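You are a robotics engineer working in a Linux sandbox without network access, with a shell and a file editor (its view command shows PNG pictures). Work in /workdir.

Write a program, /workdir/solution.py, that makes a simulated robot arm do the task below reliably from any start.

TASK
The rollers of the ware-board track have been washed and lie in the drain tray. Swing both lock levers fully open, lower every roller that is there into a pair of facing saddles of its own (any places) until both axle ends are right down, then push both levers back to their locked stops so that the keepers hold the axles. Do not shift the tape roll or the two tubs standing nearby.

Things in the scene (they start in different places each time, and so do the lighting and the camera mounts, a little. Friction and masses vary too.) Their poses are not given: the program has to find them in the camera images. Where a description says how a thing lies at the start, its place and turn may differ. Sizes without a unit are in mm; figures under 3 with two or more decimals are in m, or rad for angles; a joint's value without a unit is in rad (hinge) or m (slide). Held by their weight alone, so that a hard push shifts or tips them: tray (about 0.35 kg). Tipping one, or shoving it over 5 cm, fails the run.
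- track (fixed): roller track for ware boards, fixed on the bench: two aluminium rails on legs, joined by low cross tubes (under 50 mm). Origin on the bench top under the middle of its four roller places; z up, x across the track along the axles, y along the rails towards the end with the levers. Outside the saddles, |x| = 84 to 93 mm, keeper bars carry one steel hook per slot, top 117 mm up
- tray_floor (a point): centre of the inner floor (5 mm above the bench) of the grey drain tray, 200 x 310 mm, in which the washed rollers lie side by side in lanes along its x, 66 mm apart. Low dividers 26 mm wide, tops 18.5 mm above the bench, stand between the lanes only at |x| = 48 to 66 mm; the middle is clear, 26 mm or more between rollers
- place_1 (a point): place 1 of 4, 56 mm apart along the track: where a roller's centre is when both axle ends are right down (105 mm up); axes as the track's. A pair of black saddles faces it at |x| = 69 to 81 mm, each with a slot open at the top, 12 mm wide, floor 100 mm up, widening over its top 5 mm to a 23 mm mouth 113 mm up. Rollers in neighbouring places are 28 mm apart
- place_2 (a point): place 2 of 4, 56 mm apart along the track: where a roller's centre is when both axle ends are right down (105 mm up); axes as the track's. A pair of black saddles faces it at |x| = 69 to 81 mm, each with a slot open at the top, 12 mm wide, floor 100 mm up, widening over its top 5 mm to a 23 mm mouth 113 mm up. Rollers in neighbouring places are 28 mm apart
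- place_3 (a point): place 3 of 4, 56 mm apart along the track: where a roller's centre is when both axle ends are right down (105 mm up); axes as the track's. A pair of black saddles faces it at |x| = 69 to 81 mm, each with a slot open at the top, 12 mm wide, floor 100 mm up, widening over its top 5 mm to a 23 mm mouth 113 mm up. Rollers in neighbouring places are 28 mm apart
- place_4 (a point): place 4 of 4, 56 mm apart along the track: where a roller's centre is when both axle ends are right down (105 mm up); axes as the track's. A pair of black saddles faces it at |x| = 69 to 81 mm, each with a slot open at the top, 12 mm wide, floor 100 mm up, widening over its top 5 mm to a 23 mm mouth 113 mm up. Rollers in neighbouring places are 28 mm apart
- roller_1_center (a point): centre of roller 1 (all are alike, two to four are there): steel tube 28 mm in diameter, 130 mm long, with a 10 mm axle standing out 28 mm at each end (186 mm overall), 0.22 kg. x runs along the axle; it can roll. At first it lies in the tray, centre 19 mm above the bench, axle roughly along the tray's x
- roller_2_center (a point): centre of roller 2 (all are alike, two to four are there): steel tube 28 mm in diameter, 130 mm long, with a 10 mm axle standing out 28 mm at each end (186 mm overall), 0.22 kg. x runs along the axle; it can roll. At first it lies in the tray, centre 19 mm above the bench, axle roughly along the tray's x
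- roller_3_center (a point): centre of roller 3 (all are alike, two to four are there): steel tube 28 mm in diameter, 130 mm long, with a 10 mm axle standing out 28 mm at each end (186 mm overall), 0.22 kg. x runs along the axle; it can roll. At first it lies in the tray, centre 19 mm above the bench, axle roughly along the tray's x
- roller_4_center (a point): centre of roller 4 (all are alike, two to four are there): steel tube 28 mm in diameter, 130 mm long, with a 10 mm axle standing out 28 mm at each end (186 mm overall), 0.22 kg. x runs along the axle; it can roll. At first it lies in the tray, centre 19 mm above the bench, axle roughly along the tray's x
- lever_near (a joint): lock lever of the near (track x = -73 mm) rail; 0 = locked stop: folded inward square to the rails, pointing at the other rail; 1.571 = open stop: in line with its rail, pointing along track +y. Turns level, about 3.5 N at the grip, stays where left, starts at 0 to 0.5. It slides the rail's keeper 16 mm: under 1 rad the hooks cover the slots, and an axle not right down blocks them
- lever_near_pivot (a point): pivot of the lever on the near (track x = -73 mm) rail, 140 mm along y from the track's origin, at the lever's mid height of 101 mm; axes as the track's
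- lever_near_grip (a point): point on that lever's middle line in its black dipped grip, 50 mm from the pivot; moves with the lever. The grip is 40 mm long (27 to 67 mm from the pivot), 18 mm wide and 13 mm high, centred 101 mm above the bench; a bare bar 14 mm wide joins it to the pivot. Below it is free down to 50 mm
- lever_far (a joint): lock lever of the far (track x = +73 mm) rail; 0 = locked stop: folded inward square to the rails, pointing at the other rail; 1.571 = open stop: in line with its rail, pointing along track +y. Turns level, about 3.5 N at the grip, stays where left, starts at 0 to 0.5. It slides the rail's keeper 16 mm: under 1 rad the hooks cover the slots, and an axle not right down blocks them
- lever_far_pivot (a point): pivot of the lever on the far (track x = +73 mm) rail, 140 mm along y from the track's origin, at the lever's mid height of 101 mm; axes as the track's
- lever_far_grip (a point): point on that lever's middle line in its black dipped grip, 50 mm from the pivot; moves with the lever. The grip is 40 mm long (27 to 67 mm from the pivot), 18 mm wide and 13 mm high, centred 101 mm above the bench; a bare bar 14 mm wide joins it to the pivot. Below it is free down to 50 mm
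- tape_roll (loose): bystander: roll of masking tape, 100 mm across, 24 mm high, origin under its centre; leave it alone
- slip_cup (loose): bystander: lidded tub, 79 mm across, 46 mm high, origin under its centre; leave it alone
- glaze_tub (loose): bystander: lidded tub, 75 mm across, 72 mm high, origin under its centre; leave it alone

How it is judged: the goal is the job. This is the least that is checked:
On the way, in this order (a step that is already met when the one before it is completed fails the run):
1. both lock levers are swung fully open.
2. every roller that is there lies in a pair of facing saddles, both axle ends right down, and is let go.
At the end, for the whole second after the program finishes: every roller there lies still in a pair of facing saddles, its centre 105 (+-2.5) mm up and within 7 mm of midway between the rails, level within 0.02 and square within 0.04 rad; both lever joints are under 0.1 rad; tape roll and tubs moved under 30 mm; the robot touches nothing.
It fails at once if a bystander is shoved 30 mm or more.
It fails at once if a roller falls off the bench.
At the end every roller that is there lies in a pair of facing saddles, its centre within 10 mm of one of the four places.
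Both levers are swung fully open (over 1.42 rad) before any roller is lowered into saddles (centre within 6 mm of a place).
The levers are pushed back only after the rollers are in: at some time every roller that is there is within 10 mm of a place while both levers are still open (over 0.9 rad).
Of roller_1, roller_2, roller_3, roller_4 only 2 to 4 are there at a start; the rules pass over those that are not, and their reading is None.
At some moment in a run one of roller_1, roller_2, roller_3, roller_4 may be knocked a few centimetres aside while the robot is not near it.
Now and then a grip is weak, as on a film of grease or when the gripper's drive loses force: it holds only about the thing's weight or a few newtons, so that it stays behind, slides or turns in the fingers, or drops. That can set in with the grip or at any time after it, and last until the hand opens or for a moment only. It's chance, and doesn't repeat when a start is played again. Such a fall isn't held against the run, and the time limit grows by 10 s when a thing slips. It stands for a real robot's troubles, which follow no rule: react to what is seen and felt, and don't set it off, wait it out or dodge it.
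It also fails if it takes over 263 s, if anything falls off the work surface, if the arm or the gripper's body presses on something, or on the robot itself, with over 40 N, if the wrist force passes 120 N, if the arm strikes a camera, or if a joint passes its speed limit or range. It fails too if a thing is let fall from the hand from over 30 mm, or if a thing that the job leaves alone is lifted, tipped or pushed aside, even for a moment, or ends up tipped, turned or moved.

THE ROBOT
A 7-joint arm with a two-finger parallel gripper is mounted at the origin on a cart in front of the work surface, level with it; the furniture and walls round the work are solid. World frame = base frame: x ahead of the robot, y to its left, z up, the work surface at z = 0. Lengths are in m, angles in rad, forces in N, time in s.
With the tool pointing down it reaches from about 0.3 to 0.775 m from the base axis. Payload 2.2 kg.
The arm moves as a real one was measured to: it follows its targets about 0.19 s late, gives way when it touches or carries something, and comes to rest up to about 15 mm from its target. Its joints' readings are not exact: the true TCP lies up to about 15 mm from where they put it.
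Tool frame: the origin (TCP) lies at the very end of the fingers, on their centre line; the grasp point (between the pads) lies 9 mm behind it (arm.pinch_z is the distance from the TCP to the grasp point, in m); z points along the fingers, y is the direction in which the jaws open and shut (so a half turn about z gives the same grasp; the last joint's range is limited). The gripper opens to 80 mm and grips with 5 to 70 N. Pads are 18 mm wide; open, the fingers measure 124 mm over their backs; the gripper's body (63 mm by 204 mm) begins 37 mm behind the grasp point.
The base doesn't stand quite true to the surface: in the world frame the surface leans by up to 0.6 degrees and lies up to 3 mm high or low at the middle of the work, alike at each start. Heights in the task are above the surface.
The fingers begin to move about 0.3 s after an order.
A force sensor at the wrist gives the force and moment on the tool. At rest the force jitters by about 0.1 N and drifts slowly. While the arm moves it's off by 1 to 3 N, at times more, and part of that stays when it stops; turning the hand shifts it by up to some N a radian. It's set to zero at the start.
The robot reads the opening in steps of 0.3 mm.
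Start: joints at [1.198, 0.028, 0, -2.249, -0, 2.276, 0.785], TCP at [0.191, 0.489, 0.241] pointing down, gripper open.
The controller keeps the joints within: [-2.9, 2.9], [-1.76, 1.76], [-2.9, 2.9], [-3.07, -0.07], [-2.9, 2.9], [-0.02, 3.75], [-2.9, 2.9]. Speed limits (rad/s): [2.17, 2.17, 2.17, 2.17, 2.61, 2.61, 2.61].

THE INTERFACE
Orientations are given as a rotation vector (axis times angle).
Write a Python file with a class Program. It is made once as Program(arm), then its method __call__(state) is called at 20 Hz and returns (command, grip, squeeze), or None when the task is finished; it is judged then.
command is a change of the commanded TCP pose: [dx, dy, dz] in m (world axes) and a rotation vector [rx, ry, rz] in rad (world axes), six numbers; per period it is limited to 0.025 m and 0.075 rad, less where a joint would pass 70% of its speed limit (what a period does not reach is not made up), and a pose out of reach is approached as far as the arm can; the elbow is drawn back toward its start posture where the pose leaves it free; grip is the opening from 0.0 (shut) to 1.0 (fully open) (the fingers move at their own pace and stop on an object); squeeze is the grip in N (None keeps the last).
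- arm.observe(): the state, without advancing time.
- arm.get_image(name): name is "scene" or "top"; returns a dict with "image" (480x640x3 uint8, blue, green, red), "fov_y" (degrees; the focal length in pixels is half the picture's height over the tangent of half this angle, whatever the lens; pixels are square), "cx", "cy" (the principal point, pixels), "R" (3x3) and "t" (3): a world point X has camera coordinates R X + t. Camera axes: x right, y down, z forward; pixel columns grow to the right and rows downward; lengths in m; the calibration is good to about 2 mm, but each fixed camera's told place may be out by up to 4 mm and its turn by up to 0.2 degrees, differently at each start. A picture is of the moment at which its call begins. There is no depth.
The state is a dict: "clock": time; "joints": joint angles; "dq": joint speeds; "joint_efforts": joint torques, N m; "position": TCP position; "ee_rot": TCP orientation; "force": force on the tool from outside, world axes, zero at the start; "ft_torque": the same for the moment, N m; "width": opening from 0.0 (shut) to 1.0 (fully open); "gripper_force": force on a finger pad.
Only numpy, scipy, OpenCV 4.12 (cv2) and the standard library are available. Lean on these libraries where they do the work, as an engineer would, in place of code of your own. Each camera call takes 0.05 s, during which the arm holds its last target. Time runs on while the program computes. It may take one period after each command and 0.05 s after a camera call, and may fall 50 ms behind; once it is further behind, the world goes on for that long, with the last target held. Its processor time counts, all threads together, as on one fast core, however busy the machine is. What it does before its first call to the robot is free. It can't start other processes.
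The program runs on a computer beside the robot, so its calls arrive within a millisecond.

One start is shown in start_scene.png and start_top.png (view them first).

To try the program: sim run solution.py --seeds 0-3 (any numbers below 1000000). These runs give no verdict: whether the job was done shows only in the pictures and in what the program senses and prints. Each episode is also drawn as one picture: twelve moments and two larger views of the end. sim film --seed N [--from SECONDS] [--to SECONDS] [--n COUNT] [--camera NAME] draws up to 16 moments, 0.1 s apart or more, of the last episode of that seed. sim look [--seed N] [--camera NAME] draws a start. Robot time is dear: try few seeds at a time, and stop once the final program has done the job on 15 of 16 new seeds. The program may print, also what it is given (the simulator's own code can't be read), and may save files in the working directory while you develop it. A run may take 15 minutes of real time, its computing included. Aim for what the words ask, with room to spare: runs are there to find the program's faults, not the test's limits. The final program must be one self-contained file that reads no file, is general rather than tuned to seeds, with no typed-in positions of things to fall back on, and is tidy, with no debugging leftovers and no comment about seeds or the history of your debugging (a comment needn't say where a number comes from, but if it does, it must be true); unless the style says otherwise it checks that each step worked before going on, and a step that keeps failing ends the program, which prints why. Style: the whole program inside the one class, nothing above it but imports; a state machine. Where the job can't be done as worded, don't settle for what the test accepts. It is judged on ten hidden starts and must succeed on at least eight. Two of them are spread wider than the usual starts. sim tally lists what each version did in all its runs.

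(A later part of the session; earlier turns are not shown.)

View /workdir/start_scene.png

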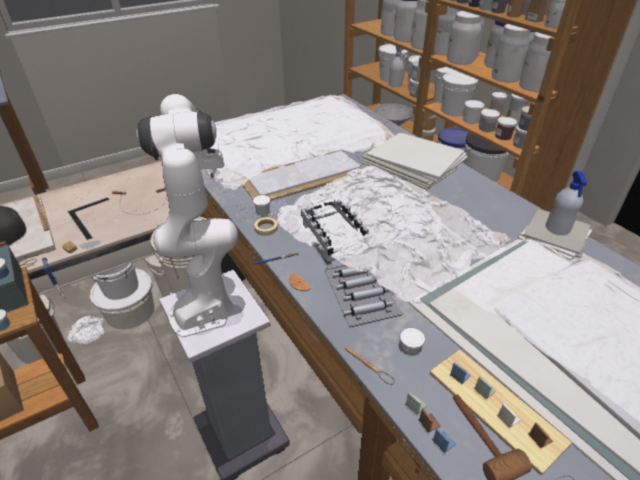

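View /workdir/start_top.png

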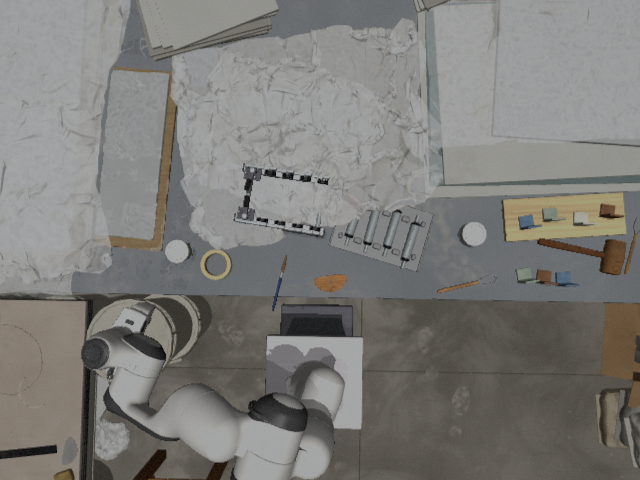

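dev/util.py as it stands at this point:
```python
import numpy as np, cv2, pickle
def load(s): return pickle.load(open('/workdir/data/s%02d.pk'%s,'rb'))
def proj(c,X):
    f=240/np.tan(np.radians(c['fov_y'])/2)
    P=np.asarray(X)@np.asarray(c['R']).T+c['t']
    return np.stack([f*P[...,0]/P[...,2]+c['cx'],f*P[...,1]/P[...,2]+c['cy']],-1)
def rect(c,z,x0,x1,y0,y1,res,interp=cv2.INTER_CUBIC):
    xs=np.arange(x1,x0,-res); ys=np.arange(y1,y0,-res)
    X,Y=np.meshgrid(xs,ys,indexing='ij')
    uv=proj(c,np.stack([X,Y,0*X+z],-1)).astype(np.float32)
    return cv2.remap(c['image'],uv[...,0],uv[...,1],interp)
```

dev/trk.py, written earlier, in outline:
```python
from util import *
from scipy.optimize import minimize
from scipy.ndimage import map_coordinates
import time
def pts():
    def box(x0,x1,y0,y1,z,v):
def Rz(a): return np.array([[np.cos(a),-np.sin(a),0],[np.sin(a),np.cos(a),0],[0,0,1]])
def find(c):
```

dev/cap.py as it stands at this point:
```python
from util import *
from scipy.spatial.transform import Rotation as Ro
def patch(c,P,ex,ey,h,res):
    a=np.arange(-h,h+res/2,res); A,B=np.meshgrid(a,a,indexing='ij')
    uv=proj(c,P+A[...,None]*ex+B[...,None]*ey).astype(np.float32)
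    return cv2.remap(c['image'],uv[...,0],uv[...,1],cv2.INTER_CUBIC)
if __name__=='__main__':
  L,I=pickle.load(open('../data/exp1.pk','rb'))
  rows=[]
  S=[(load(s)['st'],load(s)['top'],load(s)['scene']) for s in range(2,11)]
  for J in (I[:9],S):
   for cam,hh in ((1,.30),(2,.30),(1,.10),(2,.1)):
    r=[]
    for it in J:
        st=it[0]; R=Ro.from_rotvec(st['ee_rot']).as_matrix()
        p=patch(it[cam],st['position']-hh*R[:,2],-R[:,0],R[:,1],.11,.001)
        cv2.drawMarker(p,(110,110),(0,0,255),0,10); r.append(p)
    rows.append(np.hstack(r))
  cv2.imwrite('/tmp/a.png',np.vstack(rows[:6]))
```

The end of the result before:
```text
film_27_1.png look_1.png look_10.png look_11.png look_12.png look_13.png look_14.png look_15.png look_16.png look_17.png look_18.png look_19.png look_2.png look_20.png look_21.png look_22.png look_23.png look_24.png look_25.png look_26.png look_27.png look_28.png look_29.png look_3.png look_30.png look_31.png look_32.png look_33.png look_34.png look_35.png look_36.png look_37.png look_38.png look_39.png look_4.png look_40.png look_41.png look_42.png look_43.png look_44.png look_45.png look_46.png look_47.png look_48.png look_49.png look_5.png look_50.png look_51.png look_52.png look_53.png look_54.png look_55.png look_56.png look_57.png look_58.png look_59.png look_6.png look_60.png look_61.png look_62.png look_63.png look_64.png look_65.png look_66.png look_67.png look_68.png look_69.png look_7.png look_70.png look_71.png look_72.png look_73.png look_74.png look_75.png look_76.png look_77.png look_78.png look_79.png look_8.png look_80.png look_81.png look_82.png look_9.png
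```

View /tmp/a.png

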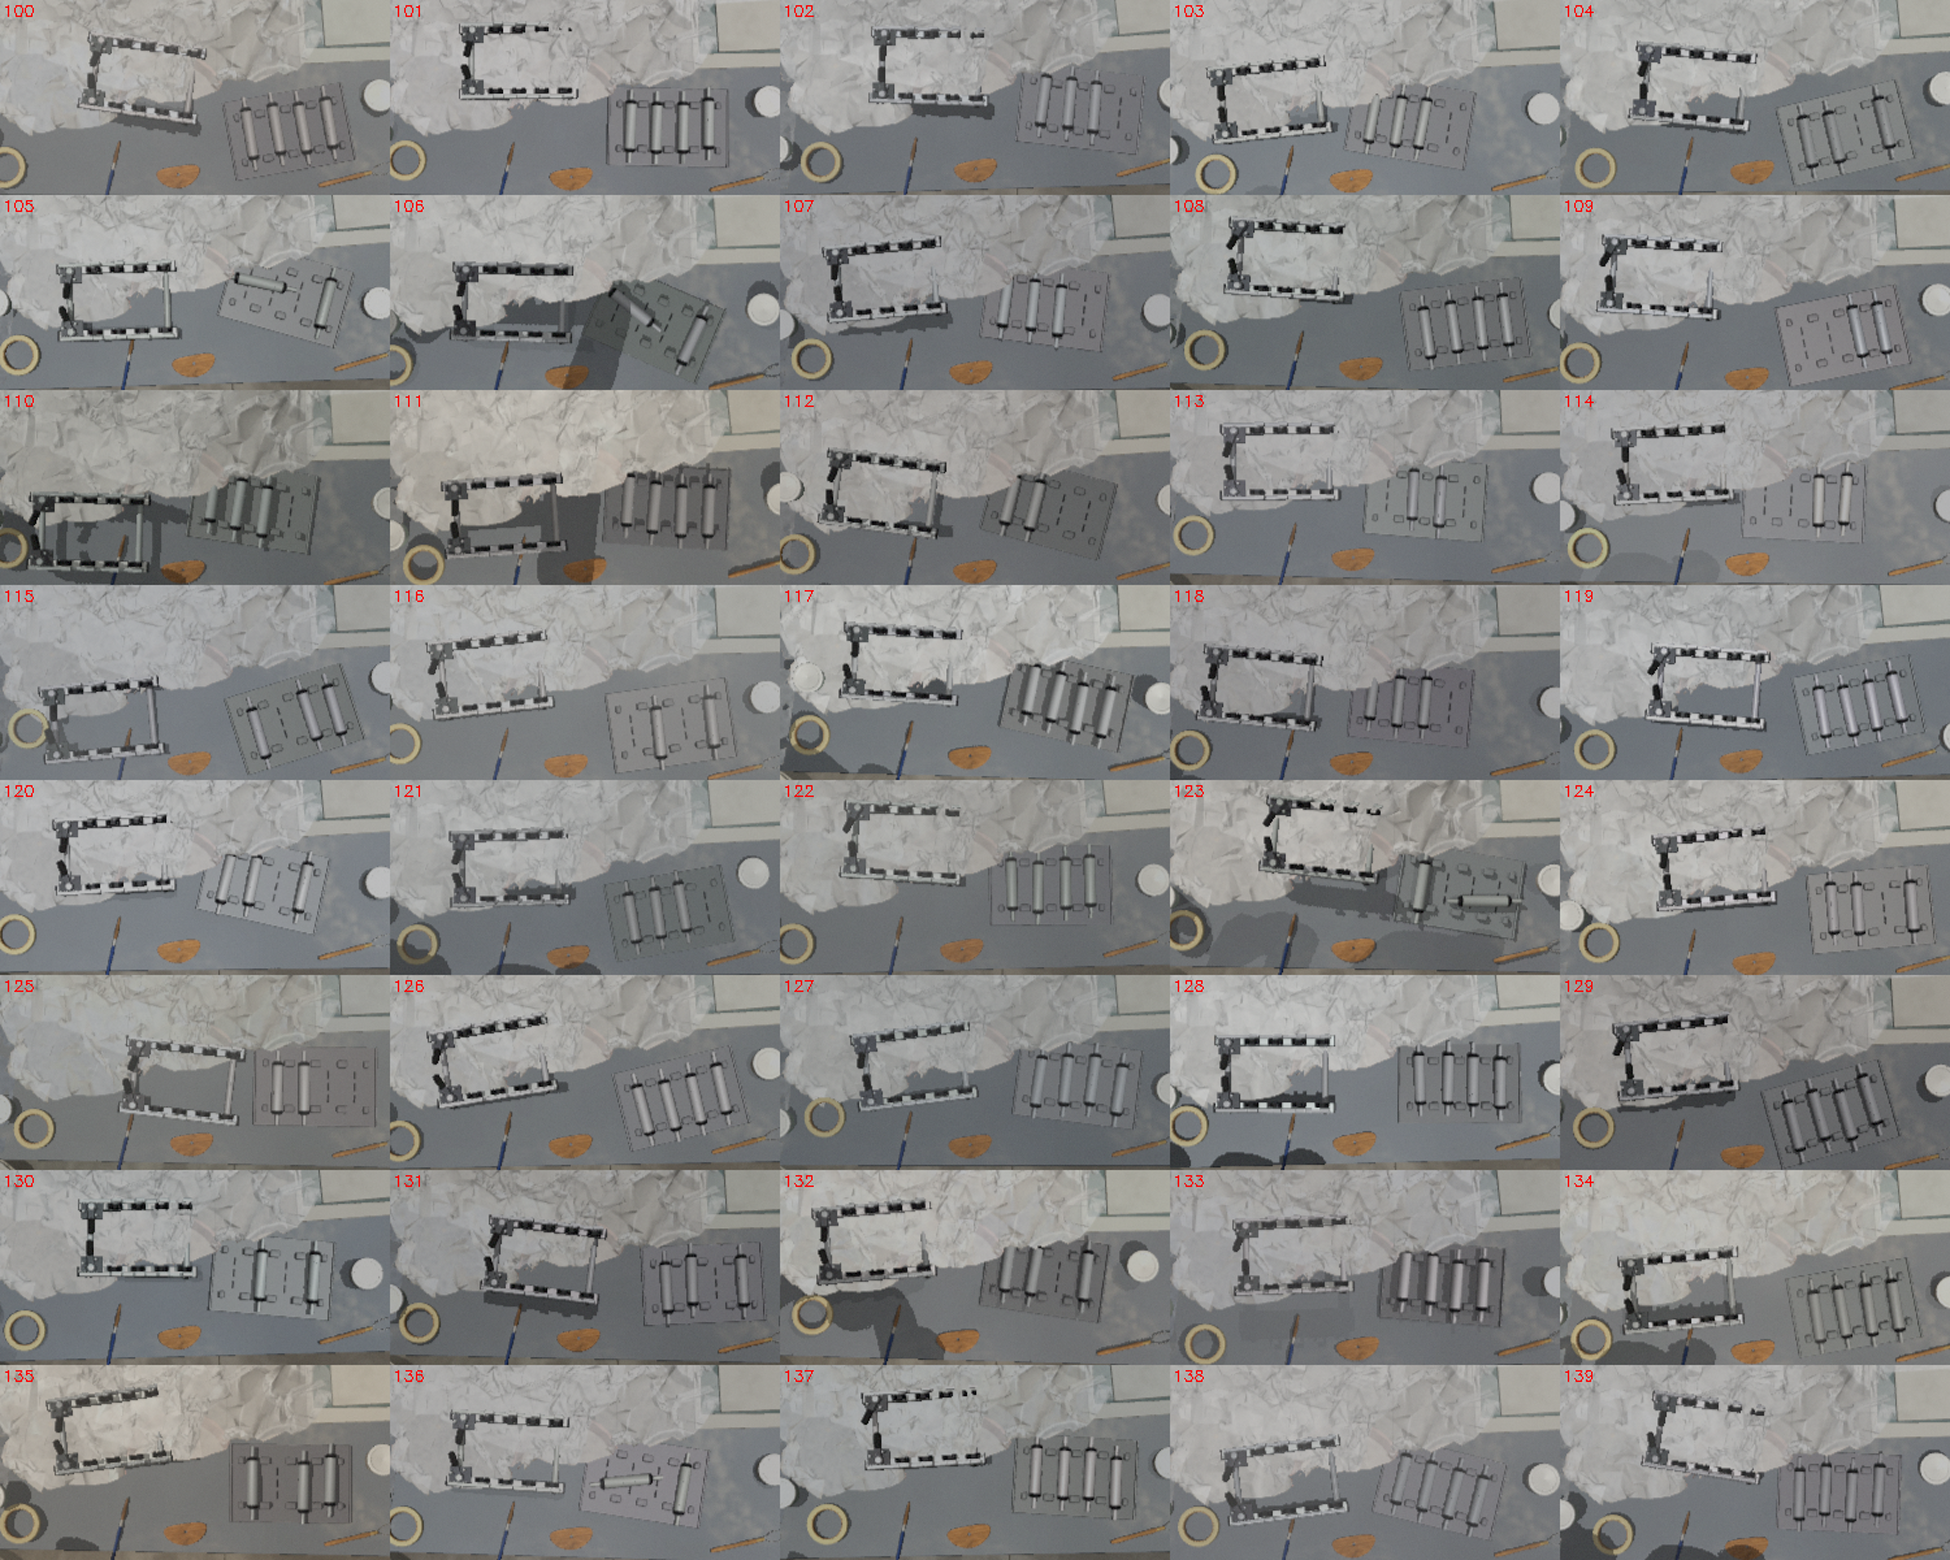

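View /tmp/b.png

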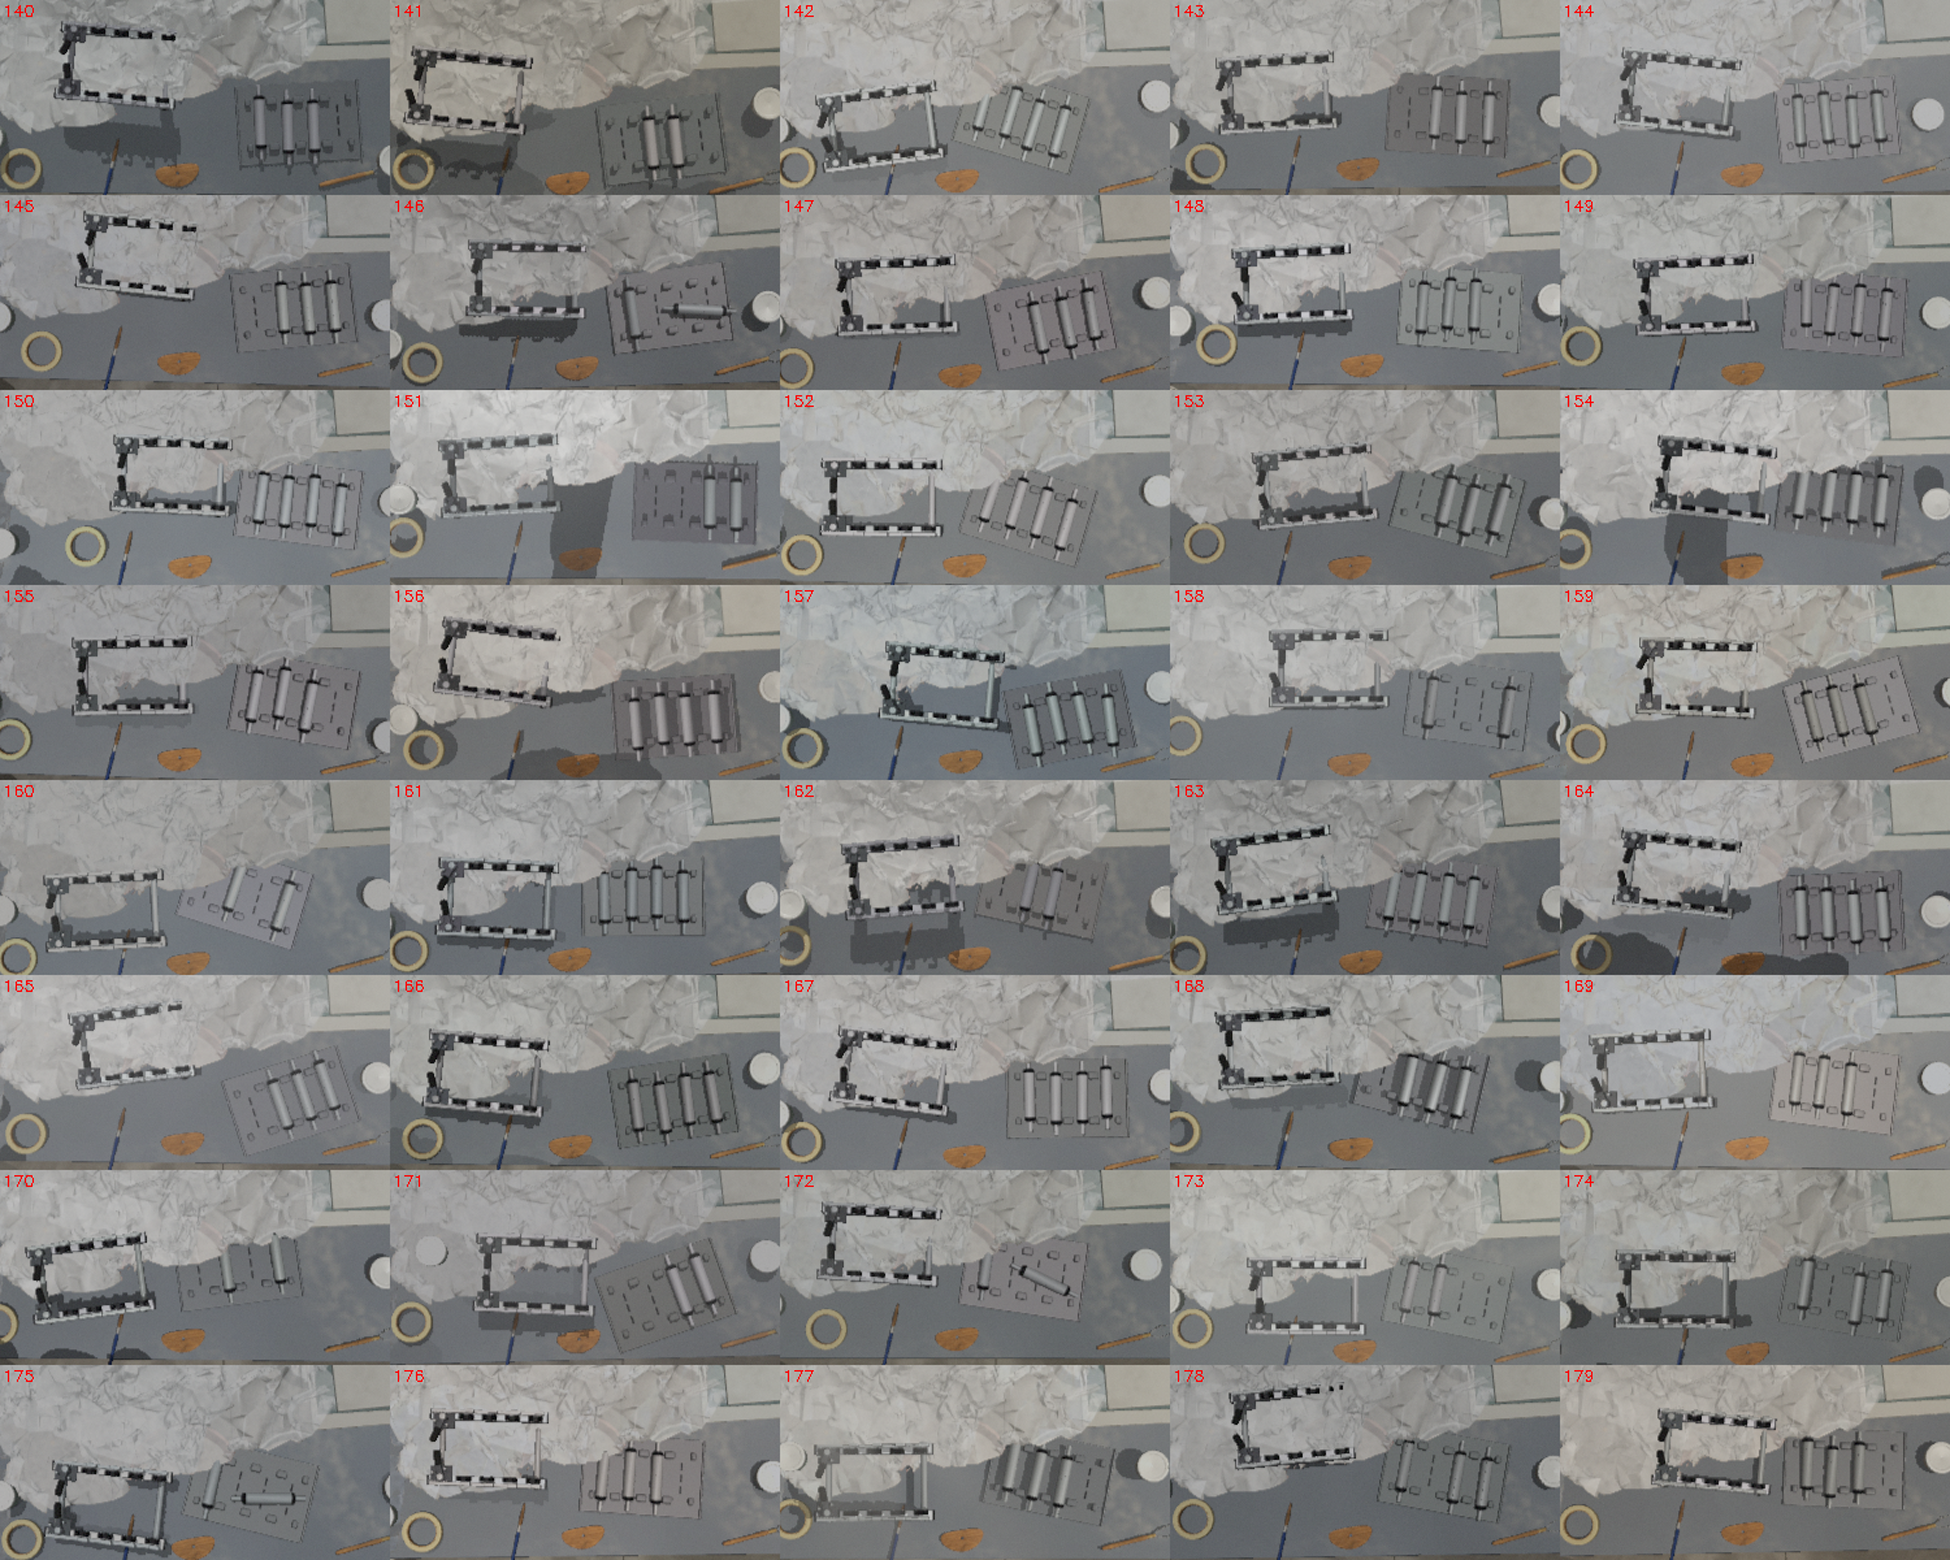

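```bash
cd /workdir/dev; cat >> util.py <<'E'
def loadx(s):
    if s<100: return load(s)['top']
    c=dict(load(1)['top']); c['image']=cv2.imread('/workdir/pics/look_%d.png'%(s-97)); return c
ALL=list(range(24))+list(range(100,180))
E
cat > rol.py <<'E'
from util import *
from trk import Rz, find
from cap import patch
import time
def shade(u,v):
    u=np.abs(u); v=np.abs(v)
    r=np.where(u<65,14.,5.); n=np.sqrt(np.clip(1-(v/r)**2,0,1))
    val=np.where((u>58)&(u<65),.15,.45+.55*n)
    return val,(v<=r-.5)&(u<91)
def ends(c,z=.025):
    res=.002; x1,y1=.72,.15
    g=cv2.GaussianBlur(rect(dict(c,image=c['image'].mean(2).astype(np.float32)),z,.28,x1,-.6,y1,res),(0,0),.6)
    n=24; A,B=np.mgrid[n:-n-1:-1,n:-n-1:-1]*2.
    best=np.full(g.shape,-1.,np.float32); ang=best.copy()
    gp=cv2.copyMakeBorder(g,n,n,n,n,cv2.BORDER_REPLICATE)
    for a in np.arange(48)*np.pi/24:
        u=61.5+A*np.cos(a)+B*np.sin(a); v=-A*np.sin(a)+B*np.cos(a)
        T,M=shade(u,v); M&=u>18
        s=cv2.matchTemplate(gp,cv2.GaussianBlur(T.astype(np.float32),(0,0),.6),cv2.TM_CCOEFF_NORMED,mask=M.astype(np.float32))
        k=s>best; best[k]=s[k]; ang[k]=a
    pk=np.argwhere((best==cv2.dilate(best,np.ones((11,11))))&(best>.5))
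    return sorted([(best[i,j],x1-i*res,y1-j*res,ang[i,j]) for i,j in pk],reverse=True)
if __name__=='__main__':
    P=[]
    for s in range(24):
        c=loadx(s); t=time.time(); E=ends(c); print(s,round(time.time()-t,2),' '.join('%.2f'%e[0] for e in E[:12]))
        for e in E[:2]:
            R=Rz(e[3]); P.append(patch(c,np.array([e[1],e[2],.025]),R[:,1],R[:,0],.05,.0005))
    m=np.mean(P,0); print(m.mean(2)[60:141:4,::6].round().astype(int))
    cv2.imwrite('/tmp/a.png',np.vstack([np.hstack(P[i:i+8]) for i in range(0,48,8)]))
E
python3 -c "
import numpy as np; np.set_printoptions(linewidth=200); exec(open('rol.py').read())"
```

View /tmp/a.png

```text
0 0.63 0.94 0.93 0.93 0.90 0.89 0.88 0.87 0.87 0.87 0.86 0.86 0.84
1 0.62 0.93 0.91 0.91 0.91 0.91 0.91 0.90 0.89 0.89 0.89 0.89 0.89
2 0.61 0.94 0.93 0.93 0.92 0.92 0.90 0.89 0.89 0.88 0.87 0.87 0.87
3 0.61 0.90 0.89 0.89 0.89 0.89 0.89 0.89 0.88 0.88 0.87 0.87 0.87
4 0.62 0.94 0.93 0.93 0.91 0.89 0.89 0.89 0.88 0.88 0.88 0.88 0.87
5 0.61 0.90 0.90 0.90 0.90 0.89 0.89 0.89 0.89 0.89 0.89 0.88 0.88
6 0.62 0.92 0.90 0.90 0.90 0.90 0.89 0.89 0.88 0.88 0.88 0.87 0.87
7 0.61 0.91 0.91 0.91 0.91 0.90 0.90 0.90 0.90 0.90 0.89 0.89 0.89
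8 0.62 0.92 0.91 0.90 0.89 0.89 0.89 0.88 0.87 0.87 0.87 0.87 0.86
9 0.62 0.93 0.92 0.92 0.92 0.91 0.90 0.90 0.90 0.89 0.89 0.88 0.88
10 0.61 0.92 0.91 0.89 0.89 0.89 0.88 0.88 0.88 0.88 0.88 0.88 0.88
11 0.61 0.94 0.94 0.94 0.92 0.91 0.91 0.89 0.89 0.88 0.87 0.87 0.87
12 0.6 0.94 0.93 0.93 0.93 0.92 0.92 0.91 0.90 0.89 0.89 0.89 0.89
13 0.61 0.93 0.93 0.93 0.92 0.92 0.91 0.91 0.91 0.90 0.88 0.88 0.88
14 0.61 0.90 0.89 0.89 0.89 0.89 0.89 0.88 0.88 0.88 0.88 0.88 0.87
15 0.61 0.92 0.92 0.91 0.90 0.90 0.90 0.89 0.88 0.88 0.88 0.88 0.88
16 0.6 0.93 0.92 0.91 0.91 0.91 0.91 0.90 0.88 0.88 0.88 0.87 0.86
17 0.62 0.94 0.93 0.92 0.92 0.91 0.91 0.91 0.90 0.89 0.88 0.88 0.88
18 0.61 0.92 0.91 0.90 0.89 0.88 0.88 0.87 0.87 0.86 0.86 0.85 0.85
19 0.6 0.94 0.91 0.91 0.91 0.91 0.89 0.89 0.89 0.89 0.88 0.88 0.88
20 0.62 0.91 0.89 0.89 0.89 0.88 0.88 0.87 0.87 0.87 0.87 0.87 0.87
21 0.61 0.92 0.91 0.91 0.90 0.90 0.89 0.89 0.89 0.88 0.88 0.88 0.88
22 0.6 0.93 0.93 0.93 0.92 0.89 0.89 0.88 0.88 0.88 0.87 0.86 0.86
23 0.6 0.95 0.93 0.92 0.90 0.89 0.89 0.88 0.87 0.87 0.86 0.86 0.86
[[115 114 113 114 114 115 116 115 114 114 113 112 108 105 104 105 104 106 108 114 117 121 124 124 125 124 124 123 122 120 120 119 117 118]
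 [107 106 105 106 107 107 107 107 107 106 105 102 101  98  96  95  95  99 106 114 119 122 124 124 124 124 124 123 122 119 119 119 118 118]
 [103 102 100 101 102 101 100 101 102 100  99  97  95  94  91  85  81  87 102 114 121 122 123 123 124 124 124 123 122 119 119 119 119 119]
 [105 104 103 103 104 103 103 104 104 102 102 101  98  97  95  81  66  71  95 113 120 122 123 122 123 123 124 122 122 120 119 119 118 119]
 [112 112 111 111 111 111 111 112 111 111 111 111 109 110 108  83  51  53  84 109 117 119 119 120 121 119 120 120 121 120 119 118 118 118]
 [121 121 121 121 122 122 122 122 122 123 123 123 123 125 121  88  43  38  71 102 110 111 110 112 112 113 113 115 120 119 119 118 118 118]
 [132 132 132 133 133 133 134 134 134 135 134 135 135 136 133  97  43  31  60  91 100 101 101 103 103 105 105 110 118 118 119 118 118 118]
 [141 142 142 142 143 143 143 144 144 144 144 145 145 146 143 106  48  30  55  88 100 101 102 103 103 104 106 109 116 118 118 119 119 118]
 [150 150 150 151 151 152 152 152 153 153 153 153 153 154 153 115  54  31  56 100 117 118 120 121 120 121 123 117 116 118 118 119 118 118]
 [156 156 157 157 157 158 158 158 158 158 158 158 158 159 157 121  59  33  62 119 142 143 144 144 144 144 143 130 120 118 119 120 118 118]
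 [159 159 159 159 159 159 159 159 159 158 158 158 158 159 154 119  60  34  67 130 155 155 155 154 154 154 151 136 122 119 119 120 119 118]
 [157 157 157 157 157 156 156 156 155 155 155 155 154 155 150 115  59  34  64 122 146 146 146 145 143 143 141 130 122 118 119 120 119 118]
 [152 152 152 152 152 151 151 151 150 150 150 150 149 150 145 110  55  32  58 106 126 127 128 127 123 122 123 120 120 118 119 120 119 118]
 [144 144 143 144 144 144 144 144 144 143 143 143 142 143 138 103  48  30  58  97 113 114 115 113 111 111 113 115 118 118 119 119 119 118]
 [136 136 135 135 135 136 135 134 134 135 134 134 134 134 131  96  42  29  66 102 113 113 113 113 112 112 113 115 119 118 119 119 118 118]
 [126 126 125 125 125 124 124 124 123 123 123 122 122 122 119  86  39  37  79 111 118 117 117 117 117 118 118 119 121 119 119 119 119 118]
 [117 116 116 116 115 113 114 115 113 112 113 111 110 110 107  82  47  56  93 116 120 120 120 121 122 122 122 122 122 119 119 119 118 118]
 [111 111 111 111 110 108 109 109 108 106 106 104 102 101 100  87  70  78 104 118 120 122 123 123 124 124 124 123 122 119 119 118 118 117]
 [109 109 108 107 107 106 106 107 106 105 103 102  99  97  95  92  85  91 107 116 117 120 122 123 124 123 123 123 122 119 118 118 118 117]
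 [110 111 110 110 109 107 108 109 109 108 105 103 101 100  96  95  93  97 107 114 115 117 121 123 123 123 122 122 122 118 118 118 118 117]
 [115 116 116 117 116 113 113 113 113 112 109 107 105 105 101 100 100 103 109 115 116 117 120 123 124 123 122 122 121 119 119 118 119 118]]
```

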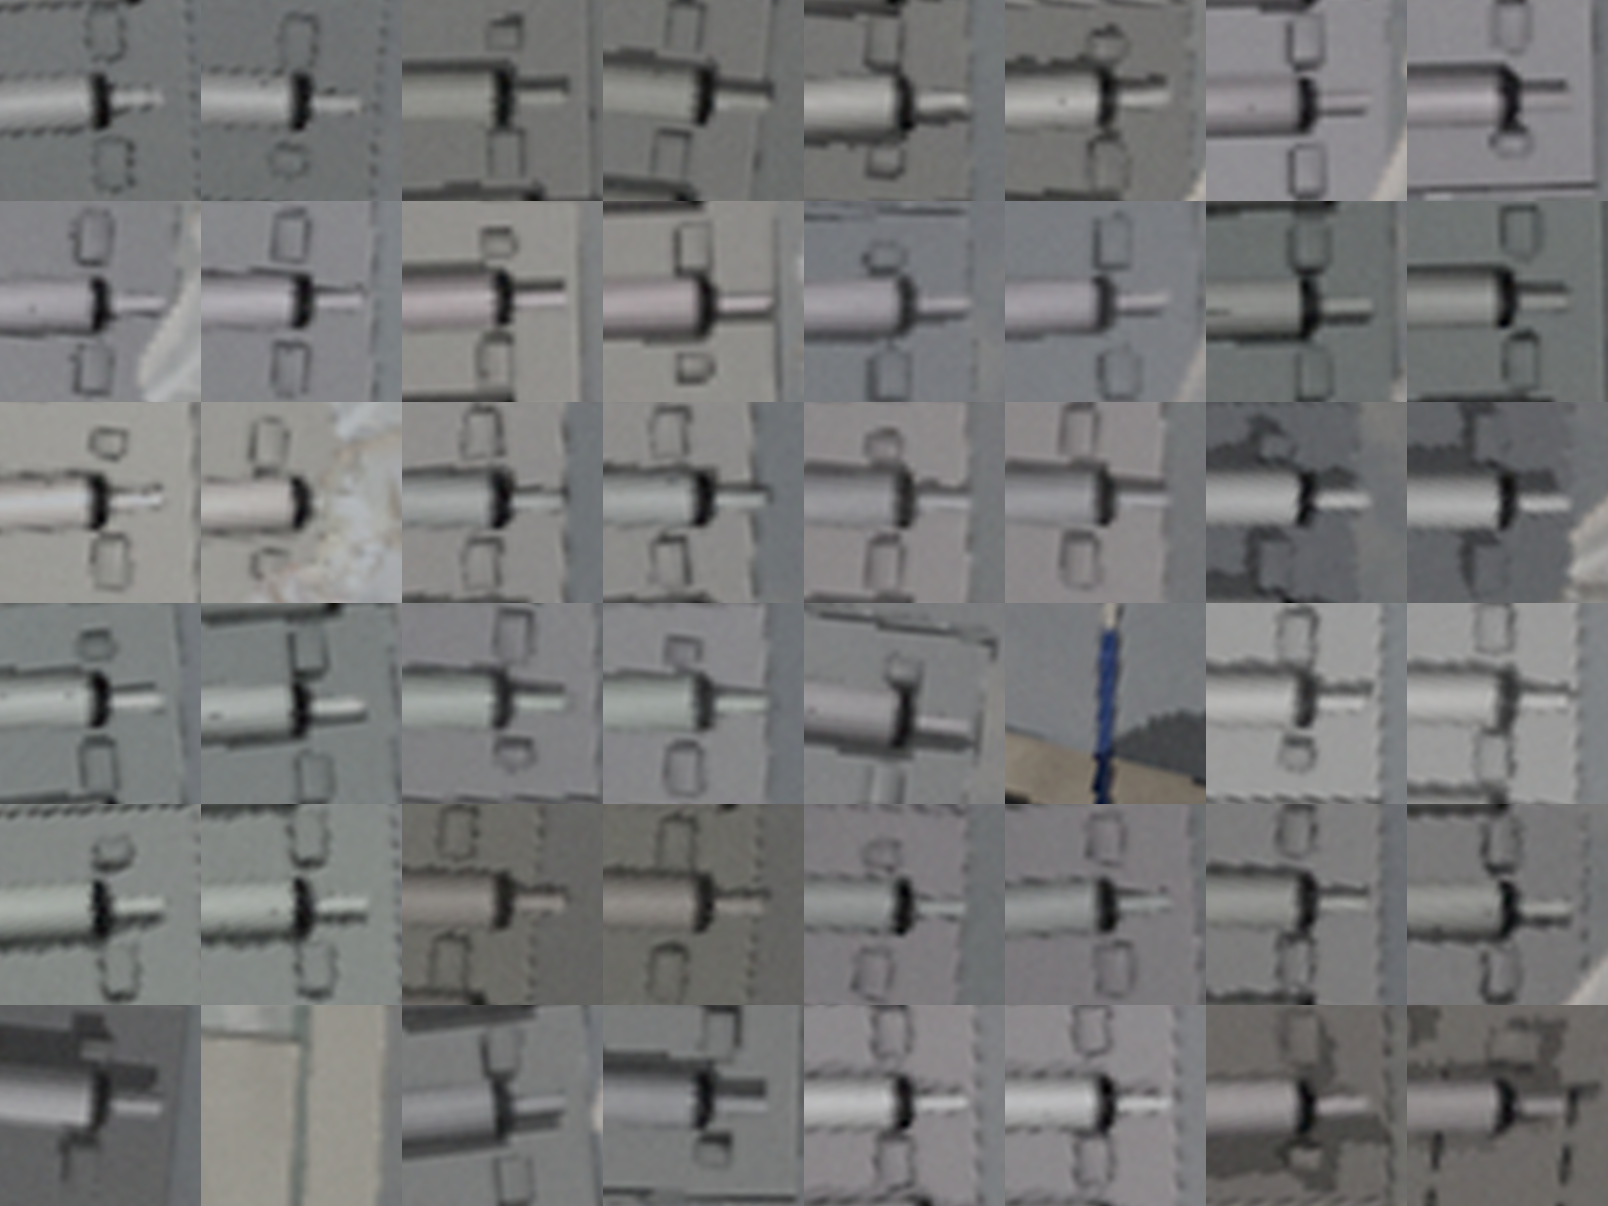

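```bash
cd /workdir/dev; cat > rol.py <<'E'
from util import *
from trk import Rz, find
from cap import patch
from scipy.ndimage import map_coordinates, gaussian_filter
from scipy.optimize import least_squares
import time
def model():
    U,V=np.mgrid[-50:38:.5,-22:22.1:.5]   # u from cap middle
    r=np.where(U<3.5,14.,5.); solid=(abs(V)<r)&(U<31.5); cap=solid&(abs(U)<3.5); steel=solid&~cap
    s=np.clip(V/r,-1,1); n=np.sqrt(1-s*s)
    B=[np.ones_like(U),cap,steel,steel*n,steel*s,~solid*np.sign(V)*(U<3.5)]
    keep=np.zeros(U.shape,bool); keep[::4,::3]=True; keep&=(abs(V)<r+4.5)&(U<35)&(U>-45)
    B=np.stack([gaussian_filter(b.astype(float),3.2,mode='nearest')[keep] for b in B],1)
    H=np.where(abs(U)<8,np.sqrt(np.clip(196-V*V,0,None)),0)[keep]
    return U[keep]/1e3,V[keep]/1e3,H/1e3,B,np.linalg.pinv(B)
U,V,H,B,Bi=model()
def fit(c,g,p,z):
    eye=-c['R'].T@c['t']
    def samp(p):
        a=np.array([np.cos(p[2]),np.sin(p[2]),0]); o=np.array([p[0],p[1],z])
        w=eye-o; w-=a*(w@a); w/=np.linalg.norm(w)
        uv=proj(c,o+np.outer(U,a)+np.outer(V,np.cross(w,a))+np.outer(H,w))
        return map_coordinates(g,uv.T[::-1],order=1)
    def res(p):
        y=samp(p); return (y-B@(Bi@y))/(y.std()*np.sqrt(len(y))+1e-6)
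    o=least_squares(lambda d:res(p+d*[.001,.001,.03]),np.zeros(3),max_nfev=15,diff_step=None,xtol=1e-2,ftol=1e-3,jac=lambda d:np.stack([(res(p+(d+e)*[.001,.001,.03])-res(p+(d-e)*[.001,.001,.03]))/1. for e in .5*np.eye(3)],1))
    p=p+o.x*[.001,.001,.03]; k=Bi@samp(p); top=k[0]+k[2]+k[3]
    return p,1-2*o.cost,(k[0]+k[1])/top,k[3]/top
def ends(c,z=.019):
    gray=c['image'].mean(2).astype(np.float32)
    res=.002; x1,y1=.72,.15
    g=np.log(np.maximum(rect(dict(c,image=gray),z+.006,.28,x1,-.6,y1,res),0)+10)
    n=22; A,B=np.mgrid[n:-n-1:-1,n:-n-1:-1]*2.
    best=np.full(g.shape,-1.,np.float32); ang=best.copy()
    for a in np.arange(36)*np.pi/18:
        u=A*np.cos(a)+B*np.sin(a); v=abs(-A*np.sin(a)+B*np.cos(a))
        def m(u0,u1,v0,v1):
            k=((u>u0)&(u<u1)&(v>=v0)&(v<v1)).astype(np.float32); return cv2.filter2D(g,-1,k/k.sum())
        cap=m(-2.5,2.5,0,9); tube=m(-40,-8,0,4)
        s=np.minimum.reduce([(tube-cap)/.8,(m(8,26,0,3)-cap)/.7,(m(-3,3,17,22)-cap)/.5,(tube-m(-40,-8,10.5,13.5))/.25])
        k=s>best; best[k]=s[k]; ang[k]=a
    pk=np.argwhere((best==cv2.dilate(best,np.ones((7,7))))&(best>.35))
    out=[]
    for i,j in pk:
        p,r2,dark,rnd=fit(c,gray,np.array([x1-i*res,y1-j*res,ang[i,j]]),z)
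        out.append((r2,best[i,j],dark,rnd,*p))
    return sorted(out,reverse=True)
def work(s):
    cv2.setNumThreads(1)
    c=loadx(s); t=time.time(); E=ends(c); return s,time.time()-t,E,find(c)
if __name__=='__main__':
    from multiprocessing import Pool
    R=Pool(4).map(work,ALL); pickle.dump(R,open('/tmp/ends.pk','wb'))
    P=[]
    for s,t,E,(tp,sc) in R:
        for e in E:
            l=Rz(tp[2]).T@[e[4]-tp[0],e[5]-tp[1],0]
            if abs(l[0])<.12 and l[1]>-.135: continue
            P.append((e,s))
    print(np.mean([r[1] for r in R]),len(P)); P.sort(reverse=True)
    print(np.histogram([p[0][0] for p in P],np.arange(.3,1.01,.05)))
    Q=[p for p in P if p[0][0]<.87][:200]; ims=[]
    for e,s in Q:
        M=Rz(e[6]); im=patch(loadx(s),np.array([e[4],e[5],.019]),M[:,1],M[:,0],.05,.001)
        cv2.putText(im,'%d %.2f %.2f'%(s,e[0],e[1]),(0,9),0,.33,(0,0,255));cv2.putText(im,'%.2f %.2f'%e[2:4],(0,97),0,.33,(0,255,255)); ims.append(im)
    ims+=[ims[0]*0]*(200-len(ims))
    cv2.imwrite('/tmp/a.png',np.vstack([np.hstack(ims[i:i+20]) for i in range(0,200,20)]))
E
OMP_NUM_THREADS=1 python3 rol.py
```

View /tmp/a.png

```text
1.409068919145144 2976
(array([158, 194, 164, 190, 188, 265, 212, 245, 248, 155, 103, 292, 264,
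         0]), array([0.3 , 0.35, 0.4 , 0.45, 0.5 , 0.55, 0.6 , 0.65, 0.7 , 0.75, 0.8 ,
       0.85, 0.9 , 0.95, 1.  ]))
```

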